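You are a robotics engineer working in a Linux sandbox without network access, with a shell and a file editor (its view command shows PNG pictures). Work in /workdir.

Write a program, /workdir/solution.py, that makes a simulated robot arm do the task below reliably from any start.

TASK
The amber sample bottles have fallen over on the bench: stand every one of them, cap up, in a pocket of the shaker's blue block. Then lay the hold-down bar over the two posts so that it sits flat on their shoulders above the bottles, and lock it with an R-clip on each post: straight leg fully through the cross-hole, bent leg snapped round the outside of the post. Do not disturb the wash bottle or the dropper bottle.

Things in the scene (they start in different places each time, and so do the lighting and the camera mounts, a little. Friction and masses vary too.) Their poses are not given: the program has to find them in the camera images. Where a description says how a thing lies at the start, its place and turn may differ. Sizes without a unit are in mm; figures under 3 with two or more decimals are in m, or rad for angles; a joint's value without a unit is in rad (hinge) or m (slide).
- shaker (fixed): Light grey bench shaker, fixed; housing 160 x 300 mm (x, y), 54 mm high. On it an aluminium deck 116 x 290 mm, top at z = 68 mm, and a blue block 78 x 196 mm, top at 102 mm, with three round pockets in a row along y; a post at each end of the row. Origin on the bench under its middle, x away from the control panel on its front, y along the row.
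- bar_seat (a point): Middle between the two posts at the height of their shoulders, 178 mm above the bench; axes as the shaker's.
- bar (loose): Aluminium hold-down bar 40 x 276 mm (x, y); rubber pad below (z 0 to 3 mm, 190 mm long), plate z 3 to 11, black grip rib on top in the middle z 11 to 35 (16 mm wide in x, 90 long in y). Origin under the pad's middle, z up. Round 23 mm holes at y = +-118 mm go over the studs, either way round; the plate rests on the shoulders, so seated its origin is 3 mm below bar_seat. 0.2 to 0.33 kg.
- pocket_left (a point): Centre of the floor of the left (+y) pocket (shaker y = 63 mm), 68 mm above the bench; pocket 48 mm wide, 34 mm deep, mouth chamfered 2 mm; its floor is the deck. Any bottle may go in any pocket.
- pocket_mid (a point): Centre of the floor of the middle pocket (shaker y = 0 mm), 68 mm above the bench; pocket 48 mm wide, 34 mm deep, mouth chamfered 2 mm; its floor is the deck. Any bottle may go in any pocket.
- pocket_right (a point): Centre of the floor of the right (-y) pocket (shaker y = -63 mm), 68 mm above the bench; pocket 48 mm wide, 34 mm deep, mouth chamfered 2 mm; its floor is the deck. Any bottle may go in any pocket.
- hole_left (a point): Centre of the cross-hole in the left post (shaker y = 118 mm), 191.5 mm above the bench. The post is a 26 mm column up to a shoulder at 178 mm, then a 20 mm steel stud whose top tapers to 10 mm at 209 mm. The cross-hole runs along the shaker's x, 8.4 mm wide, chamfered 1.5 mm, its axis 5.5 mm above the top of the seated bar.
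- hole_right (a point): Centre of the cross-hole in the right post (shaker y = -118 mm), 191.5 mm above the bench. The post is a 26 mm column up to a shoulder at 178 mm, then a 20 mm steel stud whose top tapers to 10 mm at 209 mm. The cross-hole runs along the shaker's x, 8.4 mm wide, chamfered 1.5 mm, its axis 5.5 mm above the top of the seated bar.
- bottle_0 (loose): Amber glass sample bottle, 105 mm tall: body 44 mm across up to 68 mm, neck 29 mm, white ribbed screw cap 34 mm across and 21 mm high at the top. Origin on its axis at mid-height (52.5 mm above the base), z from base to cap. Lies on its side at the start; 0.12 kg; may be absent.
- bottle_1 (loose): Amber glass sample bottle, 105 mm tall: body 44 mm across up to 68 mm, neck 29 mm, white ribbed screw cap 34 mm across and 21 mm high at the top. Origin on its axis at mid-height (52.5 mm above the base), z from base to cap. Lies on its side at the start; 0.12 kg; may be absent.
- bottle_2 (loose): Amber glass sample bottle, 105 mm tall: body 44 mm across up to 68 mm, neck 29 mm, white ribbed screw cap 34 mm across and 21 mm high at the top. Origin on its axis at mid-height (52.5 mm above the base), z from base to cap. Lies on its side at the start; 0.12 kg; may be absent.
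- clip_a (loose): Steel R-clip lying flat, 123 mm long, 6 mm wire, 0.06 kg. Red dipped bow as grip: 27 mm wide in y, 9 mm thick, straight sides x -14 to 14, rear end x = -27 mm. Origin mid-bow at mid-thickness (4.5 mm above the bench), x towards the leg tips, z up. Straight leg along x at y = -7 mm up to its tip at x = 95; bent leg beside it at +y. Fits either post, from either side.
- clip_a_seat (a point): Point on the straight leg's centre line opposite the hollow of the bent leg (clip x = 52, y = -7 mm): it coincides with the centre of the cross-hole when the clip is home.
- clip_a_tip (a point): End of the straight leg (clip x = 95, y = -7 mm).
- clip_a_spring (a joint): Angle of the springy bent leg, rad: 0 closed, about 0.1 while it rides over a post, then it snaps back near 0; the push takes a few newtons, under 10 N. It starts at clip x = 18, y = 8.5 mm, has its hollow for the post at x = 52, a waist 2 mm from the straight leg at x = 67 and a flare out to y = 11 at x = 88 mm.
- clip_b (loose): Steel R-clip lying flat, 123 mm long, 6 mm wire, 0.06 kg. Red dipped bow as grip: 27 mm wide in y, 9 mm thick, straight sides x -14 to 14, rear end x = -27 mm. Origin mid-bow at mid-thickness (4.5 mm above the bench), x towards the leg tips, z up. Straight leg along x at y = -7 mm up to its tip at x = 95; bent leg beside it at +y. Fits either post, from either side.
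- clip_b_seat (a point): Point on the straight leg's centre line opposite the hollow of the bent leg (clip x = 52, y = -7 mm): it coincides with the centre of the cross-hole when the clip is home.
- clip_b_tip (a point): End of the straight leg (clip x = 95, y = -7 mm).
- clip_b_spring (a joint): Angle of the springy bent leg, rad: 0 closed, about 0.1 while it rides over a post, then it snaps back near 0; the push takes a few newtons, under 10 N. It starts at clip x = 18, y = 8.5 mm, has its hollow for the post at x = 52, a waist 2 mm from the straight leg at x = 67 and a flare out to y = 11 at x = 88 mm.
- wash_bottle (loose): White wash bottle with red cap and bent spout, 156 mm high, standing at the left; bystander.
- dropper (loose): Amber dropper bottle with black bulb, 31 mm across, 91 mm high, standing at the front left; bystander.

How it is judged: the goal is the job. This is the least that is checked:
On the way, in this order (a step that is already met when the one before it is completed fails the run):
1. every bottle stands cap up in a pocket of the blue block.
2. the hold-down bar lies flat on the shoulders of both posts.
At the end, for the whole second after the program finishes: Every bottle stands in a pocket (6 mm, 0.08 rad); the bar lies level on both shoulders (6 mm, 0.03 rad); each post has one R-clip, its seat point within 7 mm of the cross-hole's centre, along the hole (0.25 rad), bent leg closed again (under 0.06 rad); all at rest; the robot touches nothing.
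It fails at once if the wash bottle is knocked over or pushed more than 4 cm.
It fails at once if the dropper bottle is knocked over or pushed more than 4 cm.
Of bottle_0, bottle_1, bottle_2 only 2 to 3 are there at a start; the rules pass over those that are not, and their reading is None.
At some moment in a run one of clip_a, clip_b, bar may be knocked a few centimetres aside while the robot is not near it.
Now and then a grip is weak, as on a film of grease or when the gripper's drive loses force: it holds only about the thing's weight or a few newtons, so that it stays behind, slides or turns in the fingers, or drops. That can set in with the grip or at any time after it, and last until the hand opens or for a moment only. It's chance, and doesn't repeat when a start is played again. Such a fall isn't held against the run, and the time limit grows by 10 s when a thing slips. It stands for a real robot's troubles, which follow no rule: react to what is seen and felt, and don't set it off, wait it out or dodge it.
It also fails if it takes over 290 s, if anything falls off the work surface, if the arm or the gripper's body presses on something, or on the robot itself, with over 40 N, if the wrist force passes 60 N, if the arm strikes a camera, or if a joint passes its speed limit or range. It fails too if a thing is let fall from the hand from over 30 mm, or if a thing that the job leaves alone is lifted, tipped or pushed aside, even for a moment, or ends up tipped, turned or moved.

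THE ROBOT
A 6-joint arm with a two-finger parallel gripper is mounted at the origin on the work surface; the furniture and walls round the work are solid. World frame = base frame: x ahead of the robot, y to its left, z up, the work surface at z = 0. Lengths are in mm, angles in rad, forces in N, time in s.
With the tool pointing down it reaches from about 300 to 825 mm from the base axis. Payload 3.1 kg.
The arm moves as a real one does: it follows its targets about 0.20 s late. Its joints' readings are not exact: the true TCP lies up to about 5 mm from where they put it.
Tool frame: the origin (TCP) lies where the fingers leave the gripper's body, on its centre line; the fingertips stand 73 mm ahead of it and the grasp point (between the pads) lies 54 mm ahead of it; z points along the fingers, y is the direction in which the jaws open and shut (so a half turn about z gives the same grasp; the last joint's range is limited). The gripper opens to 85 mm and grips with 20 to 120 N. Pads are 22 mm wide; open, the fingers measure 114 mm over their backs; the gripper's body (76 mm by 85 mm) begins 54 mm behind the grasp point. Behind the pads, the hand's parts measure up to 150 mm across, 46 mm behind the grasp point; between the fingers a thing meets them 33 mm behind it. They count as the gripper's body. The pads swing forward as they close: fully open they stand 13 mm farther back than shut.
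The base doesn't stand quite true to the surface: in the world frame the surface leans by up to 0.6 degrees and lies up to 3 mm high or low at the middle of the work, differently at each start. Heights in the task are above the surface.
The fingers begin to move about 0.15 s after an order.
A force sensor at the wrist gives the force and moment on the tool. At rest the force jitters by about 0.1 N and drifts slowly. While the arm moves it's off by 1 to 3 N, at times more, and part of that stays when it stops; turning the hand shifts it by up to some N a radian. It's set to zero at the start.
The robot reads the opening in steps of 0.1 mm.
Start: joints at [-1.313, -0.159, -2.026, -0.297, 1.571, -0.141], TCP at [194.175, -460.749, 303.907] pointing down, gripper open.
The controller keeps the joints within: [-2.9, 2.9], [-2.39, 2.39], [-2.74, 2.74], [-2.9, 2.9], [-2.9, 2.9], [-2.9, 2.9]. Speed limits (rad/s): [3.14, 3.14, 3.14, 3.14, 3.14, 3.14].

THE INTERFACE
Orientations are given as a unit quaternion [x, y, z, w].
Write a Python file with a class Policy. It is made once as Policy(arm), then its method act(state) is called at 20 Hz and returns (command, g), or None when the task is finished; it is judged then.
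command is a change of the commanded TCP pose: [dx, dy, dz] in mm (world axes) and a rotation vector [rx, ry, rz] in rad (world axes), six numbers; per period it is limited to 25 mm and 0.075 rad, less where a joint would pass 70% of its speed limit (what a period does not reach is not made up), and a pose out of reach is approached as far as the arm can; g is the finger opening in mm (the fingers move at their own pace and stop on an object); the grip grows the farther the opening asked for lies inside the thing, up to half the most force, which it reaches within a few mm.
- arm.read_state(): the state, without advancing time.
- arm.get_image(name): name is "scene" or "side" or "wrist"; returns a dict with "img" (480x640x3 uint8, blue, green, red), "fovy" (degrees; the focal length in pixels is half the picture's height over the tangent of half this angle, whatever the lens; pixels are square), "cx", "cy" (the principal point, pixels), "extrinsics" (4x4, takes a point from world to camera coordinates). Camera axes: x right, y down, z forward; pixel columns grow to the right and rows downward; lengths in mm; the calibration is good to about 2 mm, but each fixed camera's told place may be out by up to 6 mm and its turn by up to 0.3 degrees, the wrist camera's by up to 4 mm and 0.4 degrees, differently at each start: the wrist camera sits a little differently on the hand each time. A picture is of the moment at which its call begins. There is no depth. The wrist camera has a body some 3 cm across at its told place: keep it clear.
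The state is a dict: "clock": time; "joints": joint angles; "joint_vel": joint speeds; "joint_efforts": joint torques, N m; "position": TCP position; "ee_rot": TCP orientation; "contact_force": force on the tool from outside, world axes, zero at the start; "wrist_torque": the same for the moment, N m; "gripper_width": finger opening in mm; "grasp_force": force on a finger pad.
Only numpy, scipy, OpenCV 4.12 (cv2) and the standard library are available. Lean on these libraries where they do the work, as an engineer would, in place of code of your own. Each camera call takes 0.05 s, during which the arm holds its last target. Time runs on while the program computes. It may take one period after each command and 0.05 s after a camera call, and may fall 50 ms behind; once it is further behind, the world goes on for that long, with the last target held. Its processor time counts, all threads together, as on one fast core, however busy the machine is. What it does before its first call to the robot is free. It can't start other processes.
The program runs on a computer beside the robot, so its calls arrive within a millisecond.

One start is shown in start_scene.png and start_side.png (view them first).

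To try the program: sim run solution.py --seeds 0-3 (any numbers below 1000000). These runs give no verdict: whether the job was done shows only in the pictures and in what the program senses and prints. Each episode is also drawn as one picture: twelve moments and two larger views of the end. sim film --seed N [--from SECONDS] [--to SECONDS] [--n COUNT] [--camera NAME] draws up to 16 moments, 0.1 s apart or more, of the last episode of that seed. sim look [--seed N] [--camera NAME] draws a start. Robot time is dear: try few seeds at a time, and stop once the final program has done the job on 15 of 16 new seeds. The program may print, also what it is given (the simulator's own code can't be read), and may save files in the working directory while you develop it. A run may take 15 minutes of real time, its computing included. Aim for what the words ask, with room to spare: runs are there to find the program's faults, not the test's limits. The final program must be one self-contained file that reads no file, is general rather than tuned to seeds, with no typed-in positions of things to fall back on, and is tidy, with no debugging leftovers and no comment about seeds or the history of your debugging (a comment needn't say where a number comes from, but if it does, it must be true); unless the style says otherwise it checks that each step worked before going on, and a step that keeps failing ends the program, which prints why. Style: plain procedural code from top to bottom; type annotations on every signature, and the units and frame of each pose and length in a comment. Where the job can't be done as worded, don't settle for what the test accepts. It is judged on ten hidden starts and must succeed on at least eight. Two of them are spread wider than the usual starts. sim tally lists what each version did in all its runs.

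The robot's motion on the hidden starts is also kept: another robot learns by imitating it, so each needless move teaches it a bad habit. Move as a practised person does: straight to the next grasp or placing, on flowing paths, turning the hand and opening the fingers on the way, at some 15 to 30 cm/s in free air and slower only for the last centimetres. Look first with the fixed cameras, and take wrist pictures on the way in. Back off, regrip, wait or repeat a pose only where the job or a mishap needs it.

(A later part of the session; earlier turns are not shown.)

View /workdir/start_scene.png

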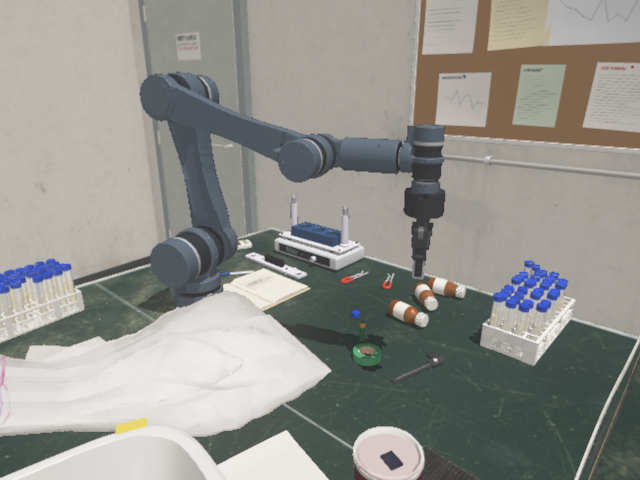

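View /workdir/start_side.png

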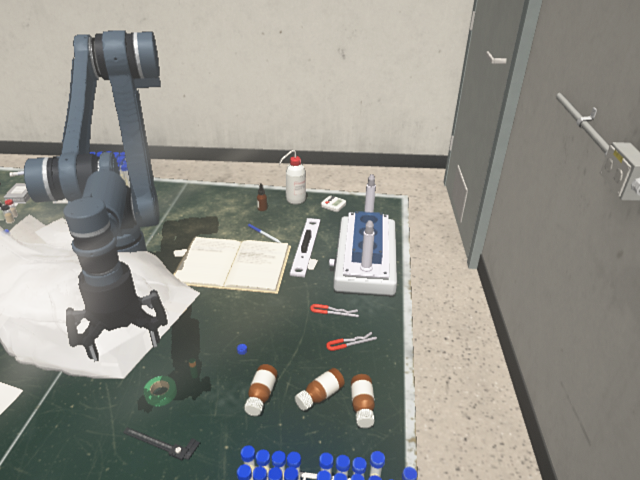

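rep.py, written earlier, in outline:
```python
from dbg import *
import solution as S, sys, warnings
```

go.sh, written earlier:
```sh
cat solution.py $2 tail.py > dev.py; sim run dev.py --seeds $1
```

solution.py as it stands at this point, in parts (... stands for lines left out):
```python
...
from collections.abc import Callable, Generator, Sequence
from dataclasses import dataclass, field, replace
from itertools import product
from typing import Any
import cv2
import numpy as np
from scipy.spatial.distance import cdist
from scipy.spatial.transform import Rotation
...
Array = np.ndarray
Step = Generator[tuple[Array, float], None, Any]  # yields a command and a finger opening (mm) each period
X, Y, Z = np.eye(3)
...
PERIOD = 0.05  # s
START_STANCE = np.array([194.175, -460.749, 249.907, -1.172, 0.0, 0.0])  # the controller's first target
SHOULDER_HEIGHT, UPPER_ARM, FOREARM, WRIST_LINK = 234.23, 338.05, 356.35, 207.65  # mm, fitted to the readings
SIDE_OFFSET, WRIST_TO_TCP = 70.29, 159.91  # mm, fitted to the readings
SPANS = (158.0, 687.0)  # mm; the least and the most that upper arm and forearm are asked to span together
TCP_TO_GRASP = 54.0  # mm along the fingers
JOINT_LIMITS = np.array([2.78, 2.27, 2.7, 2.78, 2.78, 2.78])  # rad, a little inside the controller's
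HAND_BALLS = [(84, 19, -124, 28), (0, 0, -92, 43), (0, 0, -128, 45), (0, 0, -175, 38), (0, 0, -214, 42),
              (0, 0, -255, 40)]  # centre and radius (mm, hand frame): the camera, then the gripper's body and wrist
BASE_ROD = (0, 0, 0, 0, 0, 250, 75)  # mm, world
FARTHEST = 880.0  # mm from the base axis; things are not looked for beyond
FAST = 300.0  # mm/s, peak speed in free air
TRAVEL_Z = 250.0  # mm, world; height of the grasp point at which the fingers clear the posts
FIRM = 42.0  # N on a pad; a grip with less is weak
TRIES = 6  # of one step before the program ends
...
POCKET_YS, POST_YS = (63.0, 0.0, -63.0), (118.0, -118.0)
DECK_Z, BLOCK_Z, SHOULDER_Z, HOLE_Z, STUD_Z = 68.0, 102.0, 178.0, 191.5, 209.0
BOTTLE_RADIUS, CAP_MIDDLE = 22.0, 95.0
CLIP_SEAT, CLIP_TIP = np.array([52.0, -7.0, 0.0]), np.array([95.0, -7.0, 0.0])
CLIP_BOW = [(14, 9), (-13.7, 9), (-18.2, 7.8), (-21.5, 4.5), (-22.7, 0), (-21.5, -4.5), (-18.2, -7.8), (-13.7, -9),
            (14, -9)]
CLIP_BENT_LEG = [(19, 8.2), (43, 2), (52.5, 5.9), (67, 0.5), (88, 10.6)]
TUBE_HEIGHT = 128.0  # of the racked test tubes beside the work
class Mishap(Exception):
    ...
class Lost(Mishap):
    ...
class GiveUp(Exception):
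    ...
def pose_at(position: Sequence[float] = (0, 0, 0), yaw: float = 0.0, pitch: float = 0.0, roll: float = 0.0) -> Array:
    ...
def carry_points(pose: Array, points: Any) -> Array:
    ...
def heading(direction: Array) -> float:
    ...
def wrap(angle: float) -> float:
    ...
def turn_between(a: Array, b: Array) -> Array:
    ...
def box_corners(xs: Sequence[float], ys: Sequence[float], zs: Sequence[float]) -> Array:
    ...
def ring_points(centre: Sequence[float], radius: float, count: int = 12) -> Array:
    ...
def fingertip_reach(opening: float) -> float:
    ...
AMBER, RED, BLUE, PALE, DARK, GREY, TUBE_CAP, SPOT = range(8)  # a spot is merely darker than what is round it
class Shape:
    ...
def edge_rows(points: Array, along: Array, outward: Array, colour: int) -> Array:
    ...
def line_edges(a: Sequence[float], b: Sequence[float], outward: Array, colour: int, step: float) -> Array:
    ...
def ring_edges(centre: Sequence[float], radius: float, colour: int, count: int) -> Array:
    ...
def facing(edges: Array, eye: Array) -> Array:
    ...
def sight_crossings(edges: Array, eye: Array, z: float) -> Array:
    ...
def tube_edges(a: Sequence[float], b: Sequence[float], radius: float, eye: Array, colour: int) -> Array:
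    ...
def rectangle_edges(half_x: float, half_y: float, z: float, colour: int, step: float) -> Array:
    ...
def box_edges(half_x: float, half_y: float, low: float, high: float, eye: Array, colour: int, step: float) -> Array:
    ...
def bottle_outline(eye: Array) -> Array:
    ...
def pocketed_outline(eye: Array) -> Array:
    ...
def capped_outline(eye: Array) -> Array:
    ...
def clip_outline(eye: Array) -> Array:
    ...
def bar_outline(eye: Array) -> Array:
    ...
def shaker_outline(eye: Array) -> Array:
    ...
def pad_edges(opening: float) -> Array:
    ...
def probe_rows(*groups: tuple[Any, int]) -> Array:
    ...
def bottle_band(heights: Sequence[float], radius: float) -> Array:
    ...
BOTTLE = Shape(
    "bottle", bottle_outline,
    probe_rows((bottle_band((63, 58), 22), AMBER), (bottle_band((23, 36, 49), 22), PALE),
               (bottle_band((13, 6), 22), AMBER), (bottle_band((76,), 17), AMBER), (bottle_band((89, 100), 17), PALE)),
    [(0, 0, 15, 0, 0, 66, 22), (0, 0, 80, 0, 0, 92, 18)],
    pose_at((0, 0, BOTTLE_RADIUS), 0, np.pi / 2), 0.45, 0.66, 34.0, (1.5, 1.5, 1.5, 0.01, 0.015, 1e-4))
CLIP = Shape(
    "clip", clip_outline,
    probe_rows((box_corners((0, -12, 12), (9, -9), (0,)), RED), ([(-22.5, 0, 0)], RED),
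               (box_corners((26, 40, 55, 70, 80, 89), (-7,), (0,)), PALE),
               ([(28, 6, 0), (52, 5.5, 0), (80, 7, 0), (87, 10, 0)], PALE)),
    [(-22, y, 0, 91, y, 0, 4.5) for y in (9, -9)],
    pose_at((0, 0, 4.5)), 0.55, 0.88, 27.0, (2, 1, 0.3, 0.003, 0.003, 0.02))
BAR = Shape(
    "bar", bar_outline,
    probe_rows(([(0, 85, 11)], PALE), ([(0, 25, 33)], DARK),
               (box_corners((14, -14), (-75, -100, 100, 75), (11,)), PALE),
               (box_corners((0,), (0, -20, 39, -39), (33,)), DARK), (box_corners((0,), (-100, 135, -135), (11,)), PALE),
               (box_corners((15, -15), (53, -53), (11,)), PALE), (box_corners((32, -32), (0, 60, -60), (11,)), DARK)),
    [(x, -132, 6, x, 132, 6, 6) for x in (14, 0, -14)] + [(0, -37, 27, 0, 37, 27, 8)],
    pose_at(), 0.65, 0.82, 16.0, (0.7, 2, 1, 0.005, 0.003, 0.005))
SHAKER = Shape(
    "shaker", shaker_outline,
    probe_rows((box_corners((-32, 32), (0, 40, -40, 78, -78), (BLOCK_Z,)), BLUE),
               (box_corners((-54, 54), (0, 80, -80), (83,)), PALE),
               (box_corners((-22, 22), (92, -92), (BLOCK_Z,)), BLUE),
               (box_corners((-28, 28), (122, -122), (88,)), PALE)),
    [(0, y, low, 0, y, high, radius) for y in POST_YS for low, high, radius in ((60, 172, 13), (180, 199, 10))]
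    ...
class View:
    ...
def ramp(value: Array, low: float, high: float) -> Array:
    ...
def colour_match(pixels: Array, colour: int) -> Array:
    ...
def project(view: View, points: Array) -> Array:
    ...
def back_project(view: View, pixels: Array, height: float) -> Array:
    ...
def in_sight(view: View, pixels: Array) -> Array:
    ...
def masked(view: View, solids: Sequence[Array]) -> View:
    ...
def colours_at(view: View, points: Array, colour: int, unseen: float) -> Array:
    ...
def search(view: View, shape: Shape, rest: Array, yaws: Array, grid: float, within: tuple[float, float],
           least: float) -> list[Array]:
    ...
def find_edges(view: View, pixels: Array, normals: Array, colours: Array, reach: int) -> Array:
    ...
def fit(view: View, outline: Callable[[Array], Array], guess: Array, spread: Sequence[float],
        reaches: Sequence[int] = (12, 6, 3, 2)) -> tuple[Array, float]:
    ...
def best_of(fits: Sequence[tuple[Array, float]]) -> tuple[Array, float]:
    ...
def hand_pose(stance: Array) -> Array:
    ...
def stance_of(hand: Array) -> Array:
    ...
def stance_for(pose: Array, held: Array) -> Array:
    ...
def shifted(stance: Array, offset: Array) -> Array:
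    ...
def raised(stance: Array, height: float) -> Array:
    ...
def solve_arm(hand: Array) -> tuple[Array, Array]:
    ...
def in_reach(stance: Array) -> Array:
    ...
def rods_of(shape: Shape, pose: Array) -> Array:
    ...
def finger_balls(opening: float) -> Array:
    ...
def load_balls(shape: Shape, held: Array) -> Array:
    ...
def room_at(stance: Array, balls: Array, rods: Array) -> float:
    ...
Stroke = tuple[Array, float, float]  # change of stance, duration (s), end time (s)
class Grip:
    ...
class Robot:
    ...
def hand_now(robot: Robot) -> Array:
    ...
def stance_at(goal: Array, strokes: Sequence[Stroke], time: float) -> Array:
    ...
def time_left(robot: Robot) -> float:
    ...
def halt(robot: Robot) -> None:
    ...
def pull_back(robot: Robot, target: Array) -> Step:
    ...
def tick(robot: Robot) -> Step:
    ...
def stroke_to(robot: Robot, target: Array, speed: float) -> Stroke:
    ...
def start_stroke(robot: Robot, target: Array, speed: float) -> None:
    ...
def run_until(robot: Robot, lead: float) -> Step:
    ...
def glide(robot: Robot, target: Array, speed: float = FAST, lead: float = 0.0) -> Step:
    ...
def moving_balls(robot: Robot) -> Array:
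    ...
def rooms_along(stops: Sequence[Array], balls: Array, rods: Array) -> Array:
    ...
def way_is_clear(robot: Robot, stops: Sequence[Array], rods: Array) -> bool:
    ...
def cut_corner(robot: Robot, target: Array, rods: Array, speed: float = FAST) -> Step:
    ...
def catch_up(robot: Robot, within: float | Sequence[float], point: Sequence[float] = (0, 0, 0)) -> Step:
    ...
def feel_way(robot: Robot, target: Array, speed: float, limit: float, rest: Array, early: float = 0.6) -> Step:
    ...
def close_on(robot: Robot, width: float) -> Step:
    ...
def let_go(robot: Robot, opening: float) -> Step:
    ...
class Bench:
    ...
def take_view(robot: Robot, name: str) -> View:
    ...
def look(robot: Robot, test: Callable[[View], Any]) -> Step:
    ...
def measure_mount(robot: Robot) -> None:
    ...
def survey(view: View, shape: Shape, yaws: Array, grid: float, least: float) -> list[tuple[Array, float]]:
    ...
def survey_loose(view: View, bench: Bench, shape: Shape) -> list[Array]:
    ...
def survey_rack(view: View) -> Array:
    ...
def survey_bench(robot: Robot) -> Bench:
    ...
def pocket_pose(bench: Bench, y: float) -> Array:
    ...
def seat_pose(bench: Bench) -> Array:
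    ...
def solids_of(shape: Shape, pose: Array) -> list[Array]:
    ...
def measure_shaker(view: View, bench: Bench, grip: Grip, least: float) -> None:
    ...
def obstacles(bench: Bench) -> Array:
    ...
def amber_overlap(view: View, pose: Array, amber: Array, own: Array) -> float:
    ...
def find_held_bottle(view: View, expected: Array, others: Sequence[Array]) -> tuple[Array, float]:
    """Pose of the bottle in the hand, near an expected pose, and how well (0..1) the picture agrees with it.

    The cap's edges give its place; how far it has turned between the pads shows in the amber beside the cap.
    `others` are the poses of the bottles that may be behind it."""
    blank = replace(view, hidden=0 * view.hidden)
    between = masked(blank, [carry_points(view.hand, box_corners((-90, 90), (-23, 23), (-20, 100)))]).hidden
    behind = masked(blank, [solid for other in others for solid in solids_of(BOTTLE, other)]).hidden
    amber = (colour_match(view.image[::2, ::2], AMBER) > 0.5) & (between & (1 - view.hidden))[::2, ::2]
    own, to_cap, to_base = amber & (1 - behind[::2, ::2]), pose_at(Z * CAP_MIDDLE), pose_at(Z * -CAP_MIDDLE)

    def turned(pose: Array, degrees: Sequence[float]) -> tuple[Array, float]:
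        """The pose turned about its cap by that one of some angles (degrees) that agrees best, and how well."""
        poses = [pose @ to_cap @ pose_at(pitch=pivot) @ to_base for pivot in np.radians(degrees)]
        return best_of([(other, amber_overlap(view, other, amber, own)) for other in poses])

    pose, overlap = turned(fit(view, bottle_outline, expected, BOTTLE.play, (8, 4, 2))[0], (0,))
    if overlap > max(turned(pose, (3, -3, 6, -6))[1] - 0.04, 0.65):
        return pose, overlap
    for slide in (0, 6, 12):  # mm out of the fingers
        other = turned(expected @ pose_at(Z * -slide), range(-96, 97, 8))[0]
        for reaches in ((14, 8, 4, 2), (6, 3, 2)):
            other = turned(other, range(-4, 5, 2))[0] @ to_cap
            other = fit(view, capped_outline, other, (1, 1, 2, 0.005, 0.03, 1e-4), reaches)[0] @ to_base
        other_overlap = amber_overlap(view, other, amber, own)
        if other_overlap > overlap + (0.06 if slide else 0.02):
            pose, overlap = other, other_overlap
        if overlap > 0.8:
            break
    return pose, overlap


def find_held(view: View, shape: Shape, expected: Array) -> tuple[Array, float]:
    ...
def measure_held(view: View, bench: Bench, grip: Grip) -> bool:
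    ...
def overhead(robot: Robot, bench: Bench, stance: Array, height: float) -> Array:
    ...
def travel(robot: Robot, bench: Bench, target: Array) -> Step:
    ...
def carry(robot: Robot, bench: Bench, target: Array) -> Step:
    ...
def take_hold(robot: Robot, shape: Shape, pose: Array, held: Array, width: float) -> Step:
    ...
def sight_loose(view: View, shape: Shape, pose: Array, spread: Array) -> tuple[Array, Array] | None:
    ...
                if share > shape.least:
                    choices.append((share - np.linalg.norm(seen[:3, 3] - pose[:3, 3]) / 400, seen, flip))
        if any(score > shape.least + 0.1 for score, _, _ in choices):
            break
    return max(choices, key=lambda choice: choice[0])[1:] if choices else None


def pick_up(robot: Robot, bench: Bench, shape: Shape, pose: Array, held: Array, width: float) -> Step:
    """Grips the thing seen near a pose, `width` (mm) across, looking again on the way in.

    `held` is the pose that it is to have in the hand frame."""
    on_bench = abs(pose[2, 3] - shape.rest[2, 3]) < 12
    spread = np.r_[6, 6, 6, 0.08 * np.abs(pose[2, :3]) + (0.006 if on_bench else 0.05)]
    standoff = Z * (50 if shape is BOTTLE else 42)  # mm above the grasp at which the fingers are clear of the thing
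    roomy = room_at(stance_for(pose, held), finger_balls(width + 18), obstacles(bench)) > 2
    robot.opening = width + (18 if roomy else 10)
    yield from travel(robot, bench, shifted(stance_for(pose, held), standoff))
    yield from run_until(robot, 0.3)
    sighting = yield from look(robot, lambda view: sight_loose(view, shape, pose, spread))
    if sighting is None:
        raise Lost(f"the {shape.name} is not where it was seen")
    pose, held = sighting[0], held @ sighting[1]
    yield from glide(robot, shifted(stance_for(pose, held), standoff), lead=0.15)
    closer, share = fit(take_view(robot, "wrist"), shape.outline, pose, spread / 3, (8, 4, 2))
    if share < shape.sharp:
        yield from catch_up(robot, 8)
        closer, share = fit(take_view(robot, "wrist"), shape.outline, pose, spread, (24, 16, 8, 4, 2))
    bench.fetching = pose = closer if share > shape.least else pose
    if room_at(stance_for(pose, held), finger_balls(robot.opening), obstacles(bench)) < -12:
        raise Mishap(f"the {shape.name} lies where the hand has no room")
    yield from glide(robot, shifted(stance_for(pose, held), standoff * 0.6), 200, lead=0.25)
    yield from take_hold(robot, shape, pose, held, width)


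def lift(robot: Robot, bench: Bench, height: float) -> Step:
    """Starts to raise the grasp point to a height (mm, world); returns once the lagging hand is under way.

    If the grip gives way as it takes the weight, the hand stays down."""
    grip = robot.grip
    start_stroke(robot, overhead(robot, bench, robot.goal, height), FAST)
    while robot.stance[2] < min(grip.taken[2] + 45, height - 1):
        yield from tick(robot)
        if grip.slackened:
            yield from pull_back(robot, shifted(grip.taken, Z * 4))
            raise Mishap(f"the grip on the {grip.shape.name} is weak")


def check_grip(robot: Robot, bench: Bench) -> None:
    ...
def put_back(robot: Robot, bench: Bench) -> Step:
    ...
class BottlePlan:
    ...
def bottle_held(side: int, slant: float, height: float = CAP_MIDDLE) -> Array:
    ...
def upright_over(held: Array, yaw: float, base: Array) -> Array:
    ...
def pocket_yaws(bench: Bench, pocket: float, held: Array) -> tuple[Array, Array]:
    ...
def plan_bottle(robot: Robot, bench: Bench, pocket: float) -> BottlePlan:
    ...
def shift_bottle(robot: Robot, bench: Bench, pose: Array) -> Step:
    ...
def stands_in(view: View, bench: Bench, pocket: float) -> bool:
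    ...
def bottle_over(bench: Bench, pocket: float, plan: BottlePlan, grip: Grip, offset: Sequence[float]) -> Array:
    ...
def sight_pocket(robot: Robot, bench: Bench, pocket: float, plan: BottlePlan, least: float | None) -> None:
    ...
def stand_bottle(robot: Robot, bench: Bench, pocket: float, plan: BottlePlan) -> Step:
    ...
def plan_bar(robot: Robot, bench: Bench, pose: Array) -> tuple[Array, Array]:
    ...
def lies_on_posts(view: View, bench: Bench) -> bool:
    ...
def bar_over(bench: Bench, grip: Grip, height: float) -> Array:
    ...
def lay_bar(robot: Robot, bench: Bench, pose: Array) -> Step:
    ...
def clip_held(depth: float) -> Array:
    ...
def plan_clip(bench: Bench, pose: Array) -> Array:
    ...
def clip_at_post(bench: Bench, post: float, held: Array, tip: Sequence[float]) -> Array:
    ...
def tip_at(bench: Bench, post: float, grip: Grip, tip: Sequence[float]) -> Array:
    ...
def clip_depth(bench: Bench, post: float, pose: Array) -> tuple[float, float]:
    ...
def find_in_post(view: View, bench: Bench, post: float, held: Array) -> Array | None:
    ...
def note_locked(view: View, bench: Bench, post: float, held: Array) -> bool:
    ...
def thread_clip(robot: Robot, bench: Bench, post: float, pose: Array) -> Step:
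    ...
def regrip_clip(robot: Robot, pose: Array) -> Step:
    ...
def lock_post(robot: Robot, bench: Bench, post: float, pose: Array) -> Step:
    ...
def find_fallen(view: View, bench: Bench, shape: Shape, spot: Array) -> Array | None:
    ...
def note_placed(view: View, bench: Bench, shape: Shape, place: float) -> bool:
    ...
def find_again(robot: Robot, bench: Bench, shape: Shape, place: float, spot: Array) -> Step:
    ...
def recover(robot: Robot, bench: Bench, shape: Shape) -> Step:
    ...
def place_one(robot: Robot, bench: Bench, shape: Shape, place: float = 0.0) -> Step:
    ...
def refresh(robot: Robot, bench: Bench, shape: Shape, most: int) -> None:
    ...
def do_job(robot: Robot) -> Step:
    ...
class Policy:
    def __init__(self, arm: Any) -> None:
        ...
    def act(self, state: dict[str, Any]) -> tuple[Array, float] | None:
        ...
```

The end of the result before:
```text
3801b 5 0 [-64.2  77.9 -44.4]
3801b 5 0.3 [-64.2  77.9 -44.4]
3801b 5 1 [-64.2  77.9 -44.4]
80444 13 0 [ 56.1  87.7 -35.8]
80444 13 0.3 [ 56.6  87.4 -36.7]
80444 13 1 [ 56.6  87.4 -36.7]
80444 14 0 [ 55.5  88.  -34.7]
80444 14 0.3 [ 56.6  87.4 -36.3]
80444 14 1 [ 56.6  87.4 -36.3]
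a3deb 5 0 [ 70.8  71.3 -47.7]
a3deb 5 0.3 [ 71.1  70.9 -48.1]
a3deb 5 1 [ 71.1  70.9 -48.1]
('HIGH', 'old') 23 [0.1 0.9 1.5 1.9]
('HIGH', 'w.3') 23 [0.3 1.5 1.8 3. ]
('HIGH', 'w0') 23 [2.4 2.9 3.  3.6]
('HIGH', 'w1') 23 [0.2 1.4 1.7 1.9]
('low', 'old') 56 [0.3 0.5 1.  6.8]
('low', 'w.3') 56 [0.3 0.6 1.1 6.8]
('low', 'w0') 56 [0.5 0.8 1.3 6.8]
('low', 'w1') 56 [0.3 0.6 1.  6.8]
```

```bash
cd /workdir && python3 - <<'E'
s=open('new.py').read().replace('\nWGT=.3\n','')
a='''        other = best_of([(cap, turned(cap @ to_base, (0,))[1] + WGT * share) for cap, share in fits])[0] @ to_base
'''
assert a in s
s=s.replace(a,'''        fits = [(cap @ to_base, share + amber_overlap(view, cap @ to_base, amber, own)) for cap, share in fits]
        other = best_of(fits)[0]
''')
s=s.replace('''    pose, overlap = turned(fit(view, bottle_outline, expected, BOTTLE.play, (8, 4, 2))[0], (0,))
''','''    pose = fit(view, bottle_outline, expected, BOTTLE.play, (8, 4, 2))[0]
    overlap = amber_overlap(view, pose, amber, own)
''')
open('solution.py','w').write(s)
E
awk 'length>120{print FILENAME":"NR": "$0}' solution.py; tail -c 200 solution.py; bash go.sh 23-26 | grep -v -e printed -e drawn
```

```text
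d."""
        self.robot.state = state
        try:
            return next(self.job, None)
        except (GiveUp, Mishap) as reason:
            print(f"Stopped: {reason}.")
            return None
seed 23: ran (46.99 s, 0.39 s of it while the program computed)
  peaks (forces smoothed over 0.04 s; joint_speed as a share of its limit): {'wrist_N': 10.31, 'joint_speed': 0.6}
    ID fcc32
    At 3.7 s the grip on the bottle is weak.
    Done: 2 bottles stand in the block and the bar is locked on both posts.
seed 24: ran (62.86 s, 0.16 s of it while the program computed)
  peaks (forces smoothed over 0.04 s; joint_speed as a share of its limit): {'wrist_N': 12.31, 'joint_speed': 0.6}
    ID f1d98
    At 22.2 s the grip on the bottle is weak.
    At 34.1 s the bar has slipped in the fingers.
    At 53.8 s the grip on the clip is weak.
    Done: 3 bottles stand in the block and the bar is locked on both posts.
seed 25: ran (55.03 s, 0.33 s of it while the program computed)
  peaks (forces smoothed over 0.04 s; joint_speed as a share of its limit): {'wrist_N': 10.13, 'joint_speed': 0.61}
    ID f9e95
    At 37.3 s the grip on the clip is weak.
    Done: 3 bottles stand in the block and the bar is locked on both posts.
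seed 26: ran (63.88 s, 0.17 s of it while the program computed)
  peaks (forces smoothed over 0.04 s; joint_speed as a share of its limit): {'wrist_N': 18.37, 'joint_speed': 0.62}
    ID 83ca6
    At 32.1 s the grip on the bar is weak.
    At 51.4 s the grip on the clip is weak.
    At 51.5 s the clip stayed behind.
    At 52.9 s the clip is not where it was seen.
    At 55.0 s the clip is not where it was seen.
    At 57.1 s the clip is not where it was seen.
    At 59.2 s the clip is not where it was seen.
    At 61.3 s the clip is not where it was seen.
    Stopped: 6 tries to place a clip have failed.
4 run
```

```bash
cd /workdir && python3 rep.py 83ca6 fi 49 56 | cut -c1-150;  python3 rep.py 83ca6 s 50.6 52.9 | cut -c1-120
```

View /workdir/a.png

```text
49.73 v42 clip_o sight_loose/look/pick_up q=0.59 [ 395.7 -166.2    1.5  -16.6   -0.    -0. ] d [ 2.2 -2.8 -3.   1.2 -0.  -0. ]
49.73 v42 clip_o sight_loose/look/pick_up q=0.39 [ 395.6 -169.3   -1.4  -15.6   -0.  -180. ] d [ 0.9 -1.9  6.   2.3  0.   0. ]
49.73 v42 clip_o sight_loose/look/pick_up q=0.60 [ 396.  -166.2    2.   -16.6   -0.    -0. ] d [-2.5 -1.  -2.5  0.4 -0.  -0. ]
49.73 v42 clip_o sight_loose/look/pick_up q=0.43 [ 396.  -169.2   -0.5  -15.5   -0.  -180. ] d [-5.  -2.6  5.   2.2  0.   0. ]
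49.92 v43 clip_o pick_up/thread_clip/lock_post q=0.94 [ 396.5 -166.2    1.7  -15.3   -0.    -0. ] d [ 0.5  0.2 -0.3  1.3 -0.  -0. ]
52.33 v44 clip_o sight_loose/look/pick_up q=0.06 [ 397.  -139.9    2.3   -3.9   -0.   180. ] d [-1.2  1.1 -0.6  1.9 -0.  -0. ]
52.33 v44 clip_o sight_loose/look/pick_up q=0.03 [ 383.6 -130.2    2.3   24.    -0.   180. ] d [ 0.4 -1.1 -0.6  0.7 -0.  -0. ]
52.88 v45 clip_o sight_loose/look/pick_up q=0.04 [ 394.  -134.9    0.3    8.    -0.   180. ] d [ 3.7 -0.4  1.4 -2.6  0.  -0. ]
52.88 v45 clip_o sight_loose/look/pick_up q=0.06 [ 384.7 -137.8    0.7   20.8   -0.   180. ] d [-0.3  1.1  1.   2.9 -0.  -0. ]
50.62 [ 395.9 -171.5   23.2] [ 0.6  5.3 -5.5] F [-0.4  0.7  0.2] w45.0 g0 take_hold:1048 feel_way:752
50.67 [ 395.8 -171.2   21.7] [ 0.7  5.  -4. ] F [-0.3  0.6 -0. ] w45.0 g0 take_hold:1048 feel_way:752
50.73 [ 395.7 -170.8   20.6] [ 0.8  4.6 -3. ] F [-0.2  0.4 -0. ] w45.0 g0 take_hold:1048 feel_way:752
50.77 [ 395.8 -170.    19.8] [ 0.7  3.9 -2.2] F [-0.6  0.4 -0.3] w45.0 g0 take_hold:1050 close_on:760
50.83 [ 395.9 -169.3   19.2] [ 0.6  3.2 -1.6] F [-0.3  0.1 -0. ] w45.0 g0 take_hold:1050 close_on:760
50.88 [ 396.  -168.7   18.8] [ 0.5  2.5 -1.1] F [0.1 0.3 0.2] w45.0 g0 take_hold:1050 close_on:760
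50.92 [ 396.1 -168.1   18.5] [ 0.4  1.9 -0.8] F [-0.   0.3  0.1] w45.0 g0 take_hold:1050 close_on:760
50.98 [ 396.2 -167.6   18.2] [ 0.3  1.4 -0.6] F [-0.3  0.   0. ] w39.1 g0 take_hold:1050 close_on:760
51.02 [ 396.3 -167.2   18. ] [ 0.2  1.  -0.4] F [-0.2  0.3 -0. ] w31.7 g0 take_hold:1050 close_on:760
51.08 [ 396.6 -166.9   18.2] [-0.1  0.7 -0.5] F [-1.9  0.9  5.1] w24.8 g56 take_hold:1050 close_on:760
51.12 [ 396.8 -166.8   18.2] [-0.2  0.6  0.9] F [-0.3  0.1  2.8] w24.7 g60 thread_clip:1403 lift:1105
51.17 [ 396.8 -166.8   18.3] [-0.3  0.6  5.1] F [-0.  -0.2  2.2] w24.7 g60 thread_clip:1403 lift:1105
51.23 [ 396.8 -166.8   18.3] [-0.3  0.6 11.9] F [-0.1 -0.3  2. ] w24.7 g60 thread_clip:1403 lift:1105
51.27 [ 396.7 -166.7   18.3] [-0.2  0.5 20.8] F [ 0.6 -0.1  1.1] w24.7 g60 thread_clip:1403 lift:1105
51.33 [ 395.9 -166.1   18.9] [ 0.6 -0.1  2.8] F [ 0.1  0.4 -1. ] w26.3 g18 pull_back:632 run_until:683
51.38 [ 395.5 -165.7   21.8] [ 1.  -0.5 -1.4] F [-0.8  0.8 -1.7] w26.8 g5 put_back:1124 feel_way:752
51.42 [ 396.9 -166.2   25.9] [-0.4 -0.  -7.6] F [ 0.3 -0.4  3. ] w26.8 g0 put_back:1124 feel_way:752
51.48 [ 396.2 -165.1   24.9] [ 0.3 -1.  -6.6] F [-1.1  0.7 -1.1] w20.5 g0 recover:1543 let_go:771
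51.52 [ 396.5 -165.1   24. ] [ 0.  -1.1 -5.7] F [0.1 0.3 2.9] w19.1 g1 recover:1543 let_go:771
51.58 [ 397.5 -165.8   23.9] [-1.  -0.4 -5.6] F [-2.6  1.6 15.1] w19.0 g8 recover:1543 let_go:771
51.62 [ 398.3 -166.4   23.8] [-1.8  0.2 -5.5] F [-4.   2.5 21.2] w19.0 g11 recover:1543 let_go:771
51.67 [ 398.4 -167.6   23.5] [-1.9  1.4 -5.2] F [-0.7 -2.9 15.8] w24.8 g8 recover:1543 let_go:771
51.73 [ 398.3 -167.8   22.8] [-1.8  1.6 -2.7] F [ 1.6 -2.6 11. ] w32.4 g4 glide:689 run_until:683
51.77 [ 397.4 -163.9   19.6] [-0.8 -2.2  5.1] F [-1.4  0.6 -3.4] w36.8 g0 glide:689 run_until:683
51.83 [ 398.2 -163.2   19.9] [-1.6 -2.9 11.9] F [0.5 0.2 0.2] w37.0 g0 glide:689 run_until:683
51.88 [ 397.9 -162.6   19.5] [-1.4 -3.6 20.6] F [-0.3  0.2 -0.2] w37.0 g0 glide:689 run_until:683
51.92 [ 397.1 -162.5   20.1] [-0.6 -3.7 29.1] F [-0.4 -0.  -1.1] w37.0 g0 glide:689 run_until:683
51.98 [ 396.7 -162.9   23.4] [-0.2 -3.3 34.9] F [-0.4 -0.2 -1. ] w37.0 g0 glide:689 run_until:683
52.02 [ 396.  -163.2   28.1] [ 0.5 -3.  38.3] F [-0.5  0.1 -0.8] w37.0 g0 glide:689 run_until:683
52.08 [ 395.3 -163.5   34. ] [ 1.2 -2.7 38.9] F [-0.7  1.   0. ] w37.0 g0 glide:689 run_until:683
52.12 [ 394.3 -163.5   40.5] [ 2.2 -2.7 36.6] F [-1.2  1.3 -0.9] w37.0 g0 recover:1545 catch_up:731
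52.17 [ 394.2 -163.3   47.9] [ 2.3 -2.8 30.4] F [-1.   0.9 -0.8] w37.0 g0 recover:1545 catch_up:731
52.23 [ 394.6 -163.6   55.3] [ 2.  -2.6 23. ] F [0.2 0.8 0.1] w37.0 g0 recover:1545 catch_up:731
52.27 [ 394.8 -163.7   61.7] [ 1.7 -2.5 16.6] F [0.4 0.7 0.7] w37.0 g0 recover:1545 catch_up:731
52.33 [ 394.9 -163.7   66.4] [ 1.6 -2.4 10.3] F [-0.3  0.2  0.9] w37.0 g0 look:813 catch_up:731
52.42 [ 394.6 -163.9   71.5] [ 1.9 -2.3  1.1] F [-0.5  0.3 -0.1] w37.0 g0 look:813 catch_up:731
52.48 [ 394.9 -164.3   73.2] [ 1.6 -1.9 -5.6] F [-0.2  0.5  0.5] w37.0 g0 look:813 catch_up:731
52.52 [ 395.3 -164.7   73.9] [  1.2  -1.5 -10.9] F [0.1 0.2 0.2] w37.0 g0 look:813 catch_up:731
52.58 [ 395.3 -164.8   73.5] [  1.3  -1.4 -13.4] F [-0.7  0.6  0.3] w42.9 g0 look:813 catch_up:731
52.62 [ 396.2 -165.1   72.3] [  0.3  -1.1 -12.6] F [-0.7  0.5  0.4] w45.0 g0 look:813 catch_up:731
52.67 [ 397.1 -165.9   70.3] [ -0.6  -0.3 -10.6] F [-0.3  0.3  0.2] w45.0 g0 look:813 catch_up:731
52.73 [ 397.9 -166.4   67.9] [-1.4  0.2 -8.3] F [-0.7  0.2  0.2] w45.0 g0 look:813 catch_up:731
52.77 [ 398.4 -166.8   66.1] [-1.9  0.6 -6.5] F [-0.3 -0.  -0.1] w45.0 g0 look:813 catch_up:731
52.83 [ 398.6 -167.    64.6] [-2.1  0.8 -5. ] F [-0.   0.2  0.5] w45.0 g0 look:813 catch_up:731
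52.88 [ 398.2 -166.7   63.1] [-1.7  0.6 -3.4] F [-0.1  0.4  0.6] w45.0 g0 recover:1543 let_go:771
```

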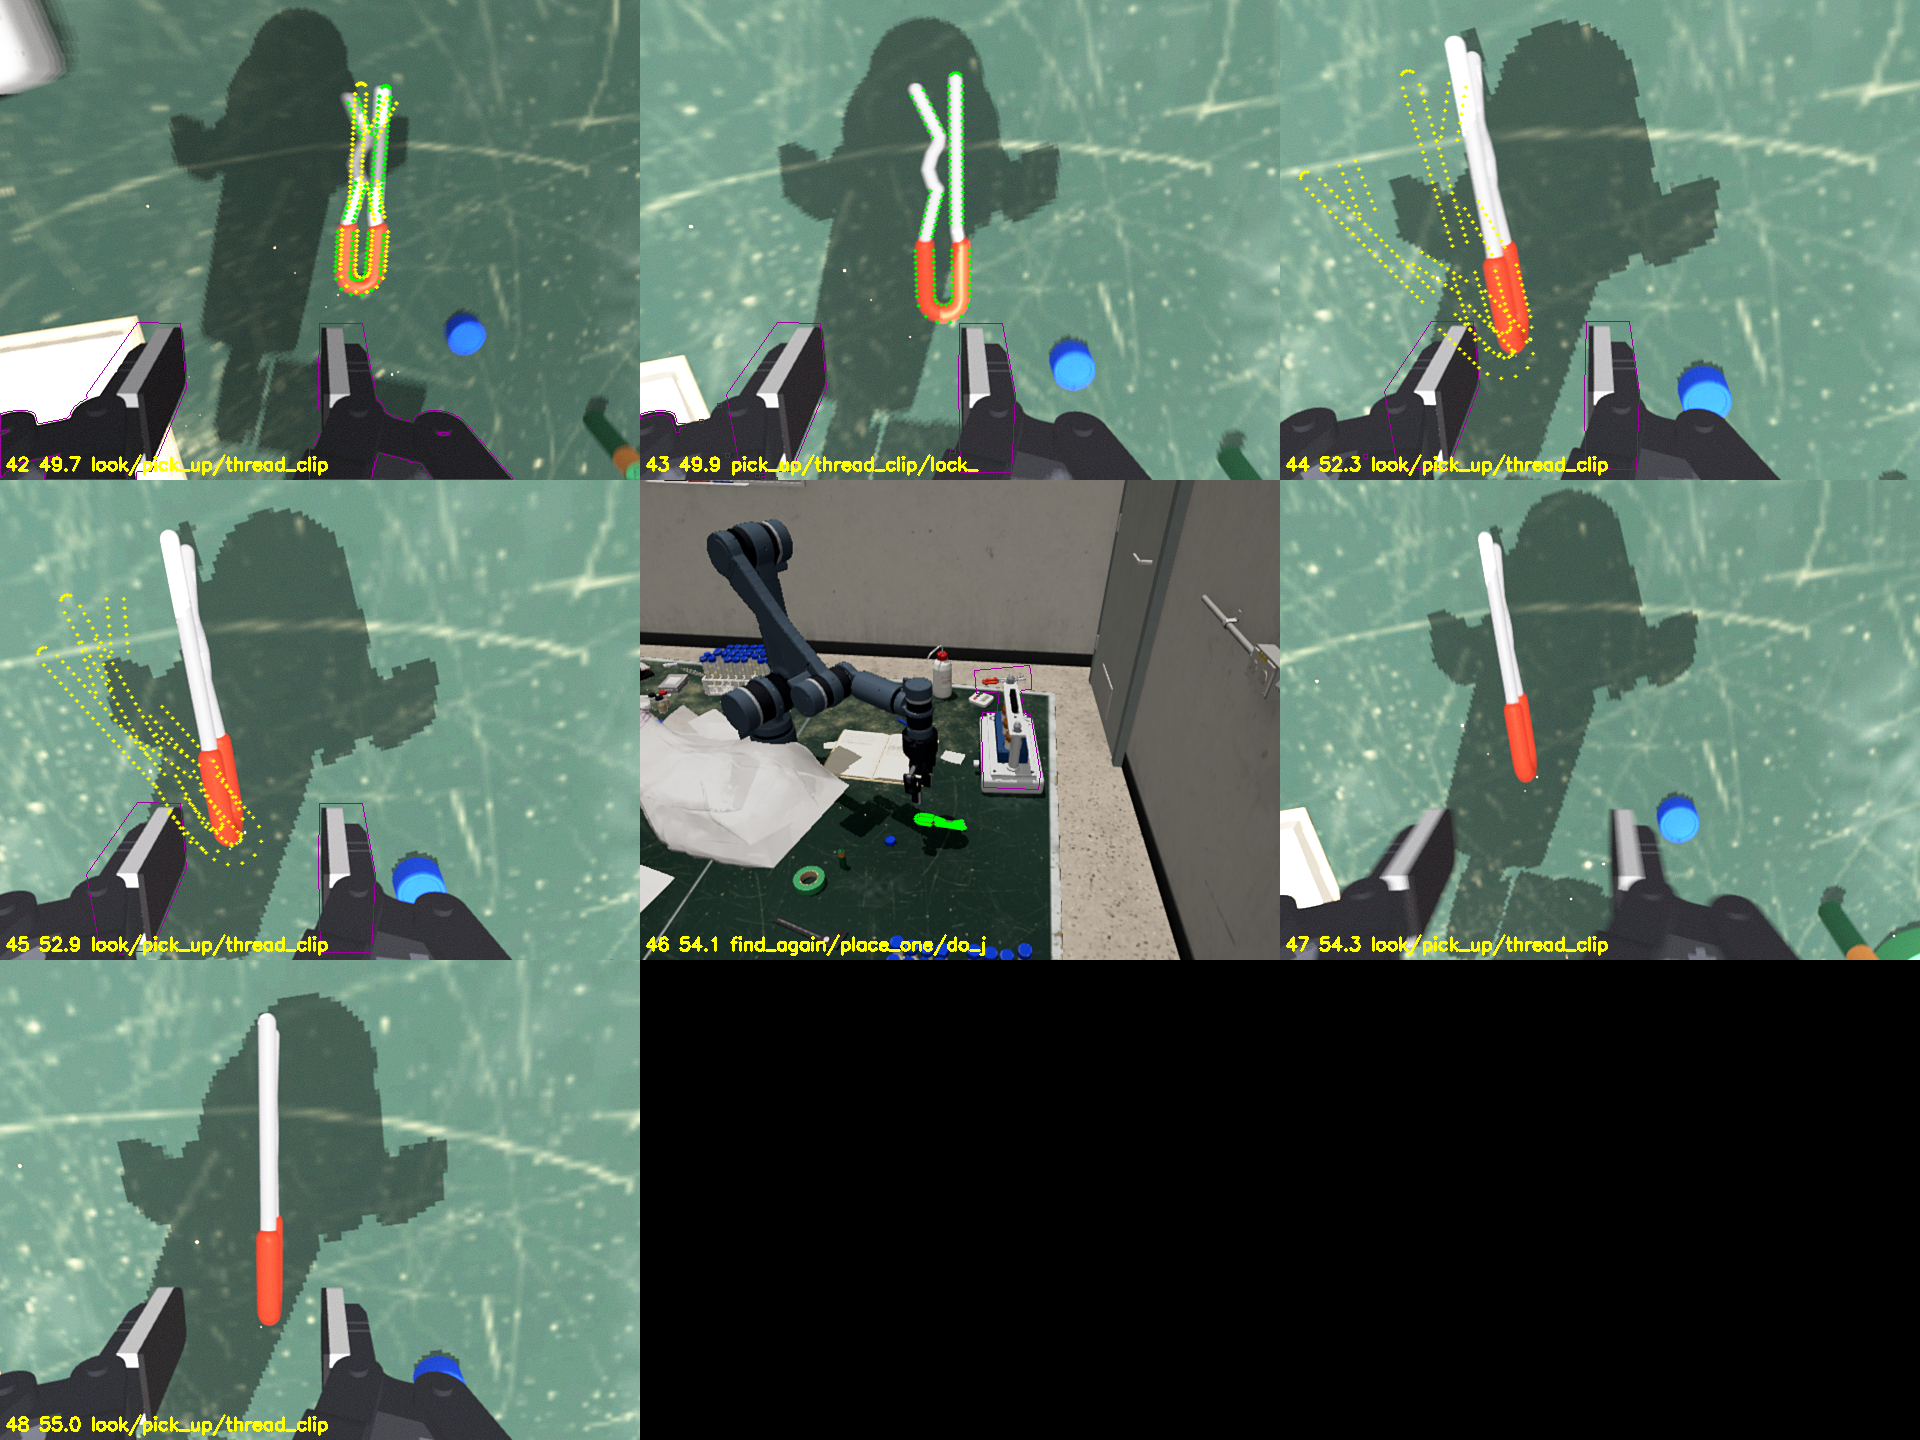

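```bash
cd /workdir && python3 - <<'E'
s=open('solution.py').read()
def rep(a,b):
    global s
    assert s.count(a)==1,(s.count(a),a)
    s=s.replace(a,b)
rep('''        if grip.slackened:
            yield from pull_back(robot, shifted(grip.taken, Z * 4))
''','''        if grip.slackened:
            if grip.shape is CLIP:  # the fingers would close over so flat a thing and flick it
                robot.grip, robot.opening = None, grip.width + 10
            yield from pull_back(robot, shifted(grip.taken, Z * (4 if robot.grip else 14)))
''')
rep('''    if sighting is None:
        raise Lost(f"the {shape.name} is not where it was seen")''','''    if sighting is None:
        if shape is CLIP:
            yield from topple_clip(robot, pose)
        raise Lost(f"the {shape.name} is not where it was seen")''')
rep('''def pick_up(''','''def find_on_edge(view: View, pose: Array) -> Array | None:
    """Pose of a clip that a wrist picture shows standing on its edge near a pose."""
    yaws, fits = np.radians(np.arange(-42, 43, 2)), []
    for roll in (np.pi / 2, -np.pi / 2):
        on_edge = pose_at(pose[:3, 3] + Z * 9, heading(pose[:3, 0]), roll=roll)
        fits += [fit(view, clip_outline, guess, (6, 4, 6, 0.1, 0.08, 0.03))
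                 for guess in search(view, CLIP, on_edge, yaws, 3, (50, 50), 0.75)[:2]]
    seen, share = best_of(fits)
    return seen if share > 0.4 else None


def topple_clip(robot: Robot, pose: Array) -> Step:
    """From above a pose, with the fingers open, pushes over a clip that stands on its edge there, if one does."""
    seen = find_on_edge(take_view(robot, "wrist"), pose)
    if seen is not None:
        print(f"At {robot.state['clock']:.1f} s the clip stands on its edge.")
        flat = pose_at(seen[:3, 3], heading(seen[:3, 0]))
        astride = stance_for(flat, clip_held(-6))
        yield from glide(robot, shifted(astride, Z * 20), 120)
        yield from feel_way(robot, astride, 60, 10, robot.state["contact_force"], 1.5)
        yield from feel_way(robot, shifted(robot.goal, -40 * flat[:3, 1]), 60, 10, robot.state["contact_force"], 3)


def pick_up(''')
open('solution.py','w').write(s)
E
cat > t28.py <<'E'
import sys,glob,time; sys.argv=['x','83ca6']
from rep import *
p=[x[4] for x in L['fits'] if x[0]==43][0];q=[x[4] for x in L['fits'] if x[0]==46 and x[5]>.38][0];print(show(p),show(q))
log=[];_f=S.fit
S.fit=lambda *a:(log.append(_f(*a)),log[-1])[1]
for i,e in ((43,p),(44,p),(45,p),(47,q),(48,q),(51,q)):
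    log.clear();r=S.find_on_edge(V(i),e);print(i,r is not None and show(r),[round(x[1],2) for x in log])
E
python3 t28.py; python3 rep.py f1d98 f 31.5 40 | cut -c1-150 | head -8; python3 rep.py f1d98 s 33.3 36 | cut -c1-110 | awk 'NR%2'
```

```text
[ 396.52 -166.19    1.69  -15.31   -0.02   -0.01] [ 402.93 -145.71    4.5    -7.19   -0.     -0.  ]
43 False [0.3, 0.17]
44 [ 402.62 -149.99   12.22   -8.91   -0.25  -92.35] [0.35, 0.5]
45 [ 402.58 -150.2    10.53   -8.81   -0.03  -90.47] [0.43, 0.58]
47 [ 403.35 -150.55   11.69   -8.74   -0.03  -89.9 ] [0.45, 0.51, 0.08]
48 [ 403.41 -151.1    19.33   -8.84   -0.57  -88.17] [0.6, 0.65]
51 [ 401.43 -150.94   21.24   -8.83   -0.7   -87.38] [0.64, 0.7]
32.26 v24 bar_ou sight_loose/look/pick_up q=0.95 [436.  106.2  -1.2 179.    0.1  -0.1] d [ 1.   0.1 -1.2  0.5  0.1 -0.1]
32.46 v25 bar_ou pick_up/lay_bar/place_one q=0.93 [435.8 106.   -0.6 179.    0.1  -0.1] d [ 0.2  0.1  0.5 -0.   0.  -0. ]
36.36 v26 bar_ou sight_loose/look/pick_up q=0.91 [436.4 107.   -1.3 178.9   0.3  -0.1] d [ 3.5 -4.9 -0.7 -0.1  0.2 -0. ]
36.56 v27 bar_ou pick_up/lay_bar/place_one q=0.92 [436.4 107.   -1.2 178.9   0.4  -0.2] d [ 0.   0.   0.1 -0.   0.  -0. ]
38.21 v28 bar_ou find_held/measure_held/check_g q=0.95 [ -0.6   0.1  33.7  90.    0.1 180. ] d [-0.6 -0.2 -0.   0.   0.  -0. ]
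38.21 v28 bar_ou find_held/measure_held/check_g q=0.95 [  -0.5    0.1   33.8   90.     0.1 -180. ] d [-0.6 -0.2 -0.   0.   0.  -0. ]
39.21 v29 bar_ou find_held/measure_held/lay_bar q=0.79 [ -0.6   0.   33.8  90.    0.1 179.9] d [-0.1 -0.1 -0.1 -0.   0.  -0.1]
39.21 v29 bar_ou find_held/measure_held/lay_bar q=0.79 [  -0.6    0.    33.8   90.     0.1 -180. ] d [-0.1 -0.  -0.1 -0.   0.   0. ]
33.31 [436.8 104.4  33.9] [-1.   1.6 -1.5] F [ 0.3  1.1 -0.1] w34.1 g0 take_hold:1050 close_on:760
33.41 [436.4 105.1  33.2] [-0.6  0.9 -0.8] F [ 0.4  1.2 -0.1] w34.1 g0 take_hold:1050 close_on:760
33.51 [436.1 105.5  32.8] [-0.4  0.4 -0.5] F [0.3 1.  0.2] w20.7 g0 take_hold:1050 close_on:760
33.61 [436.1 105.7  33. ] [-0.3  0.3  0.7] F [0.9 0.4 2.1] w14.6 g63 lay_bar:1311 lift:1105
33.71 [436.2 105.7  33. ] [-0.4  0.3 10.1] F [-2.6 -0.   6.4] w14.6 g63 lay_bar:1311 lift:1105
33.81 [435.2 105.7  33.1] [ 0.6  0.3 27.2] F [ 0.5  1.3 -3.4] w14.6 g62 lay_bar:1311 lift:1105
33.91 [433.7 105.5  39.3] [ 2.1  0.5 44.1] F [ 1.5  1.4 -2.4] w14.6 g62 lay_bar:1311 lift:1105
34.01 [431.2 105.3  51.2] [ 4.6  0.6 59.4] F [-0.6  0.3 -3.7] w14.9 g44 lay_bar:1312 run_until:683
34.11 [431.7 105.4  70.9] [ 4.1  0.6 38.4] F [ 0.8  1.5 -2.6] w15.1 g38 put_back:1124 feel_way:752
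34.21 [433.6 106.   91.1] [ 2.2 -0.  14.6] F [ 1.   0.8 -0.3] w15.1 g38 put_back:1124 feel_way:752
34.31 [432.6 107.2  98.6] [ 3.2 -1.2  1.5] F [ 0.5  0.9 -1.8] w15.1 g38 put_back:1124 feel_way:752
34.41 [432.4 109.  100.1] [ 3.4 -3.  -7. ] F [ 0.8  1.1 -1.9] w15.1 g38 put_back:1124 feel_way:752
34.51 [433.3 109.5  99.4] [  2.4  -3.6 -14.4] F [ 0.1  0.7 -2.2] w15.1 g38 put_back:1124 feel_way:752
34.61 [436.4 109.4  96.7] [ -0.7  -3.4 -20.4] F [-0.1  0.7 -1.8] w15.1 g38 put_back:1124 feel_way:752
34.71 [437.8 108.8  90.2] [ -2.   -2.8 -22.9] F [ 0.2  1.  -1.9] w15.1 g38 put_back:1124 feel_way:752
34.81 [437.8 108.5  81.7] [ -2.   -2.5 -23.2] F [-0.   1.2 -1.8] w15.1 g38 put_back:1124 feel_way:752
34.91 [437.8 108.4  72.9] [ -2.1  -2.5 -22.6] F [-0.2  1.4 -2.3] w15.1 g38 put_back:1124 feel_way:752
35.01 [437.9 108.4  64.2] [ -2.1  -2.4 -21.1] F [ 0.5  0.8 -1.8] w15.1 g38 put_back:1124 feel_way:752
35.11 [437.9 108.4  55.9] [ -2.1  -2.4 -18.5] F [ 0.4  1.4 -2.6] w15.1 g38 put_back:1124 feel_way:752
35.21 [437.9 108.4  48.5] [ -2.1  -2.4 -15. ] F [ 0.4  1.4 -2.9] w15.1 g38 put_back:1124 feel_way:752
35.31 [437.4 107.8  41.9] [ -1.6  -1.8 -10. ] F [ 0.8  0.7 -2.2] w15.1 g38 put_back:1124 feel_way:752
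35.41 [436.7 107.2  36.8] [-0.9 -1.2 -4.9] F [ 0.4  0.7 -2.7] w15.1 g38 put_back:1124 feel_way:752
35.51 [436.3 106.7  34.1] [-0.5 -0.7 -2.2] F [ 0.5  0.9 -2.5] w15.1 g38 put_back:1124 feel_way:752
35.61 [436.2 106.5  33. ] [-0.5 -0.5 -1.1] F [-1.1  1.   0.8] w15.2 g38 recover:1543 let_go:771
35.71 [436.3 106.5  32.9] [-0.5 -0.5 -1. ] F [-3.8  0.8  4.5] w15.2 g38 recover:1543 let_go:771
35.81 [436.4 106.2  32.6] [-0.6 -0.2  5.7] F [0.7 1.1 0.3] w25.7 g0 glide:689 run_until:683
35.91 [436.4 106.1  32.7] [-0.6 -0.1 21. ] F [0.9 1.1 0.5] w26.0 g0 glide:689 run_until:683
```

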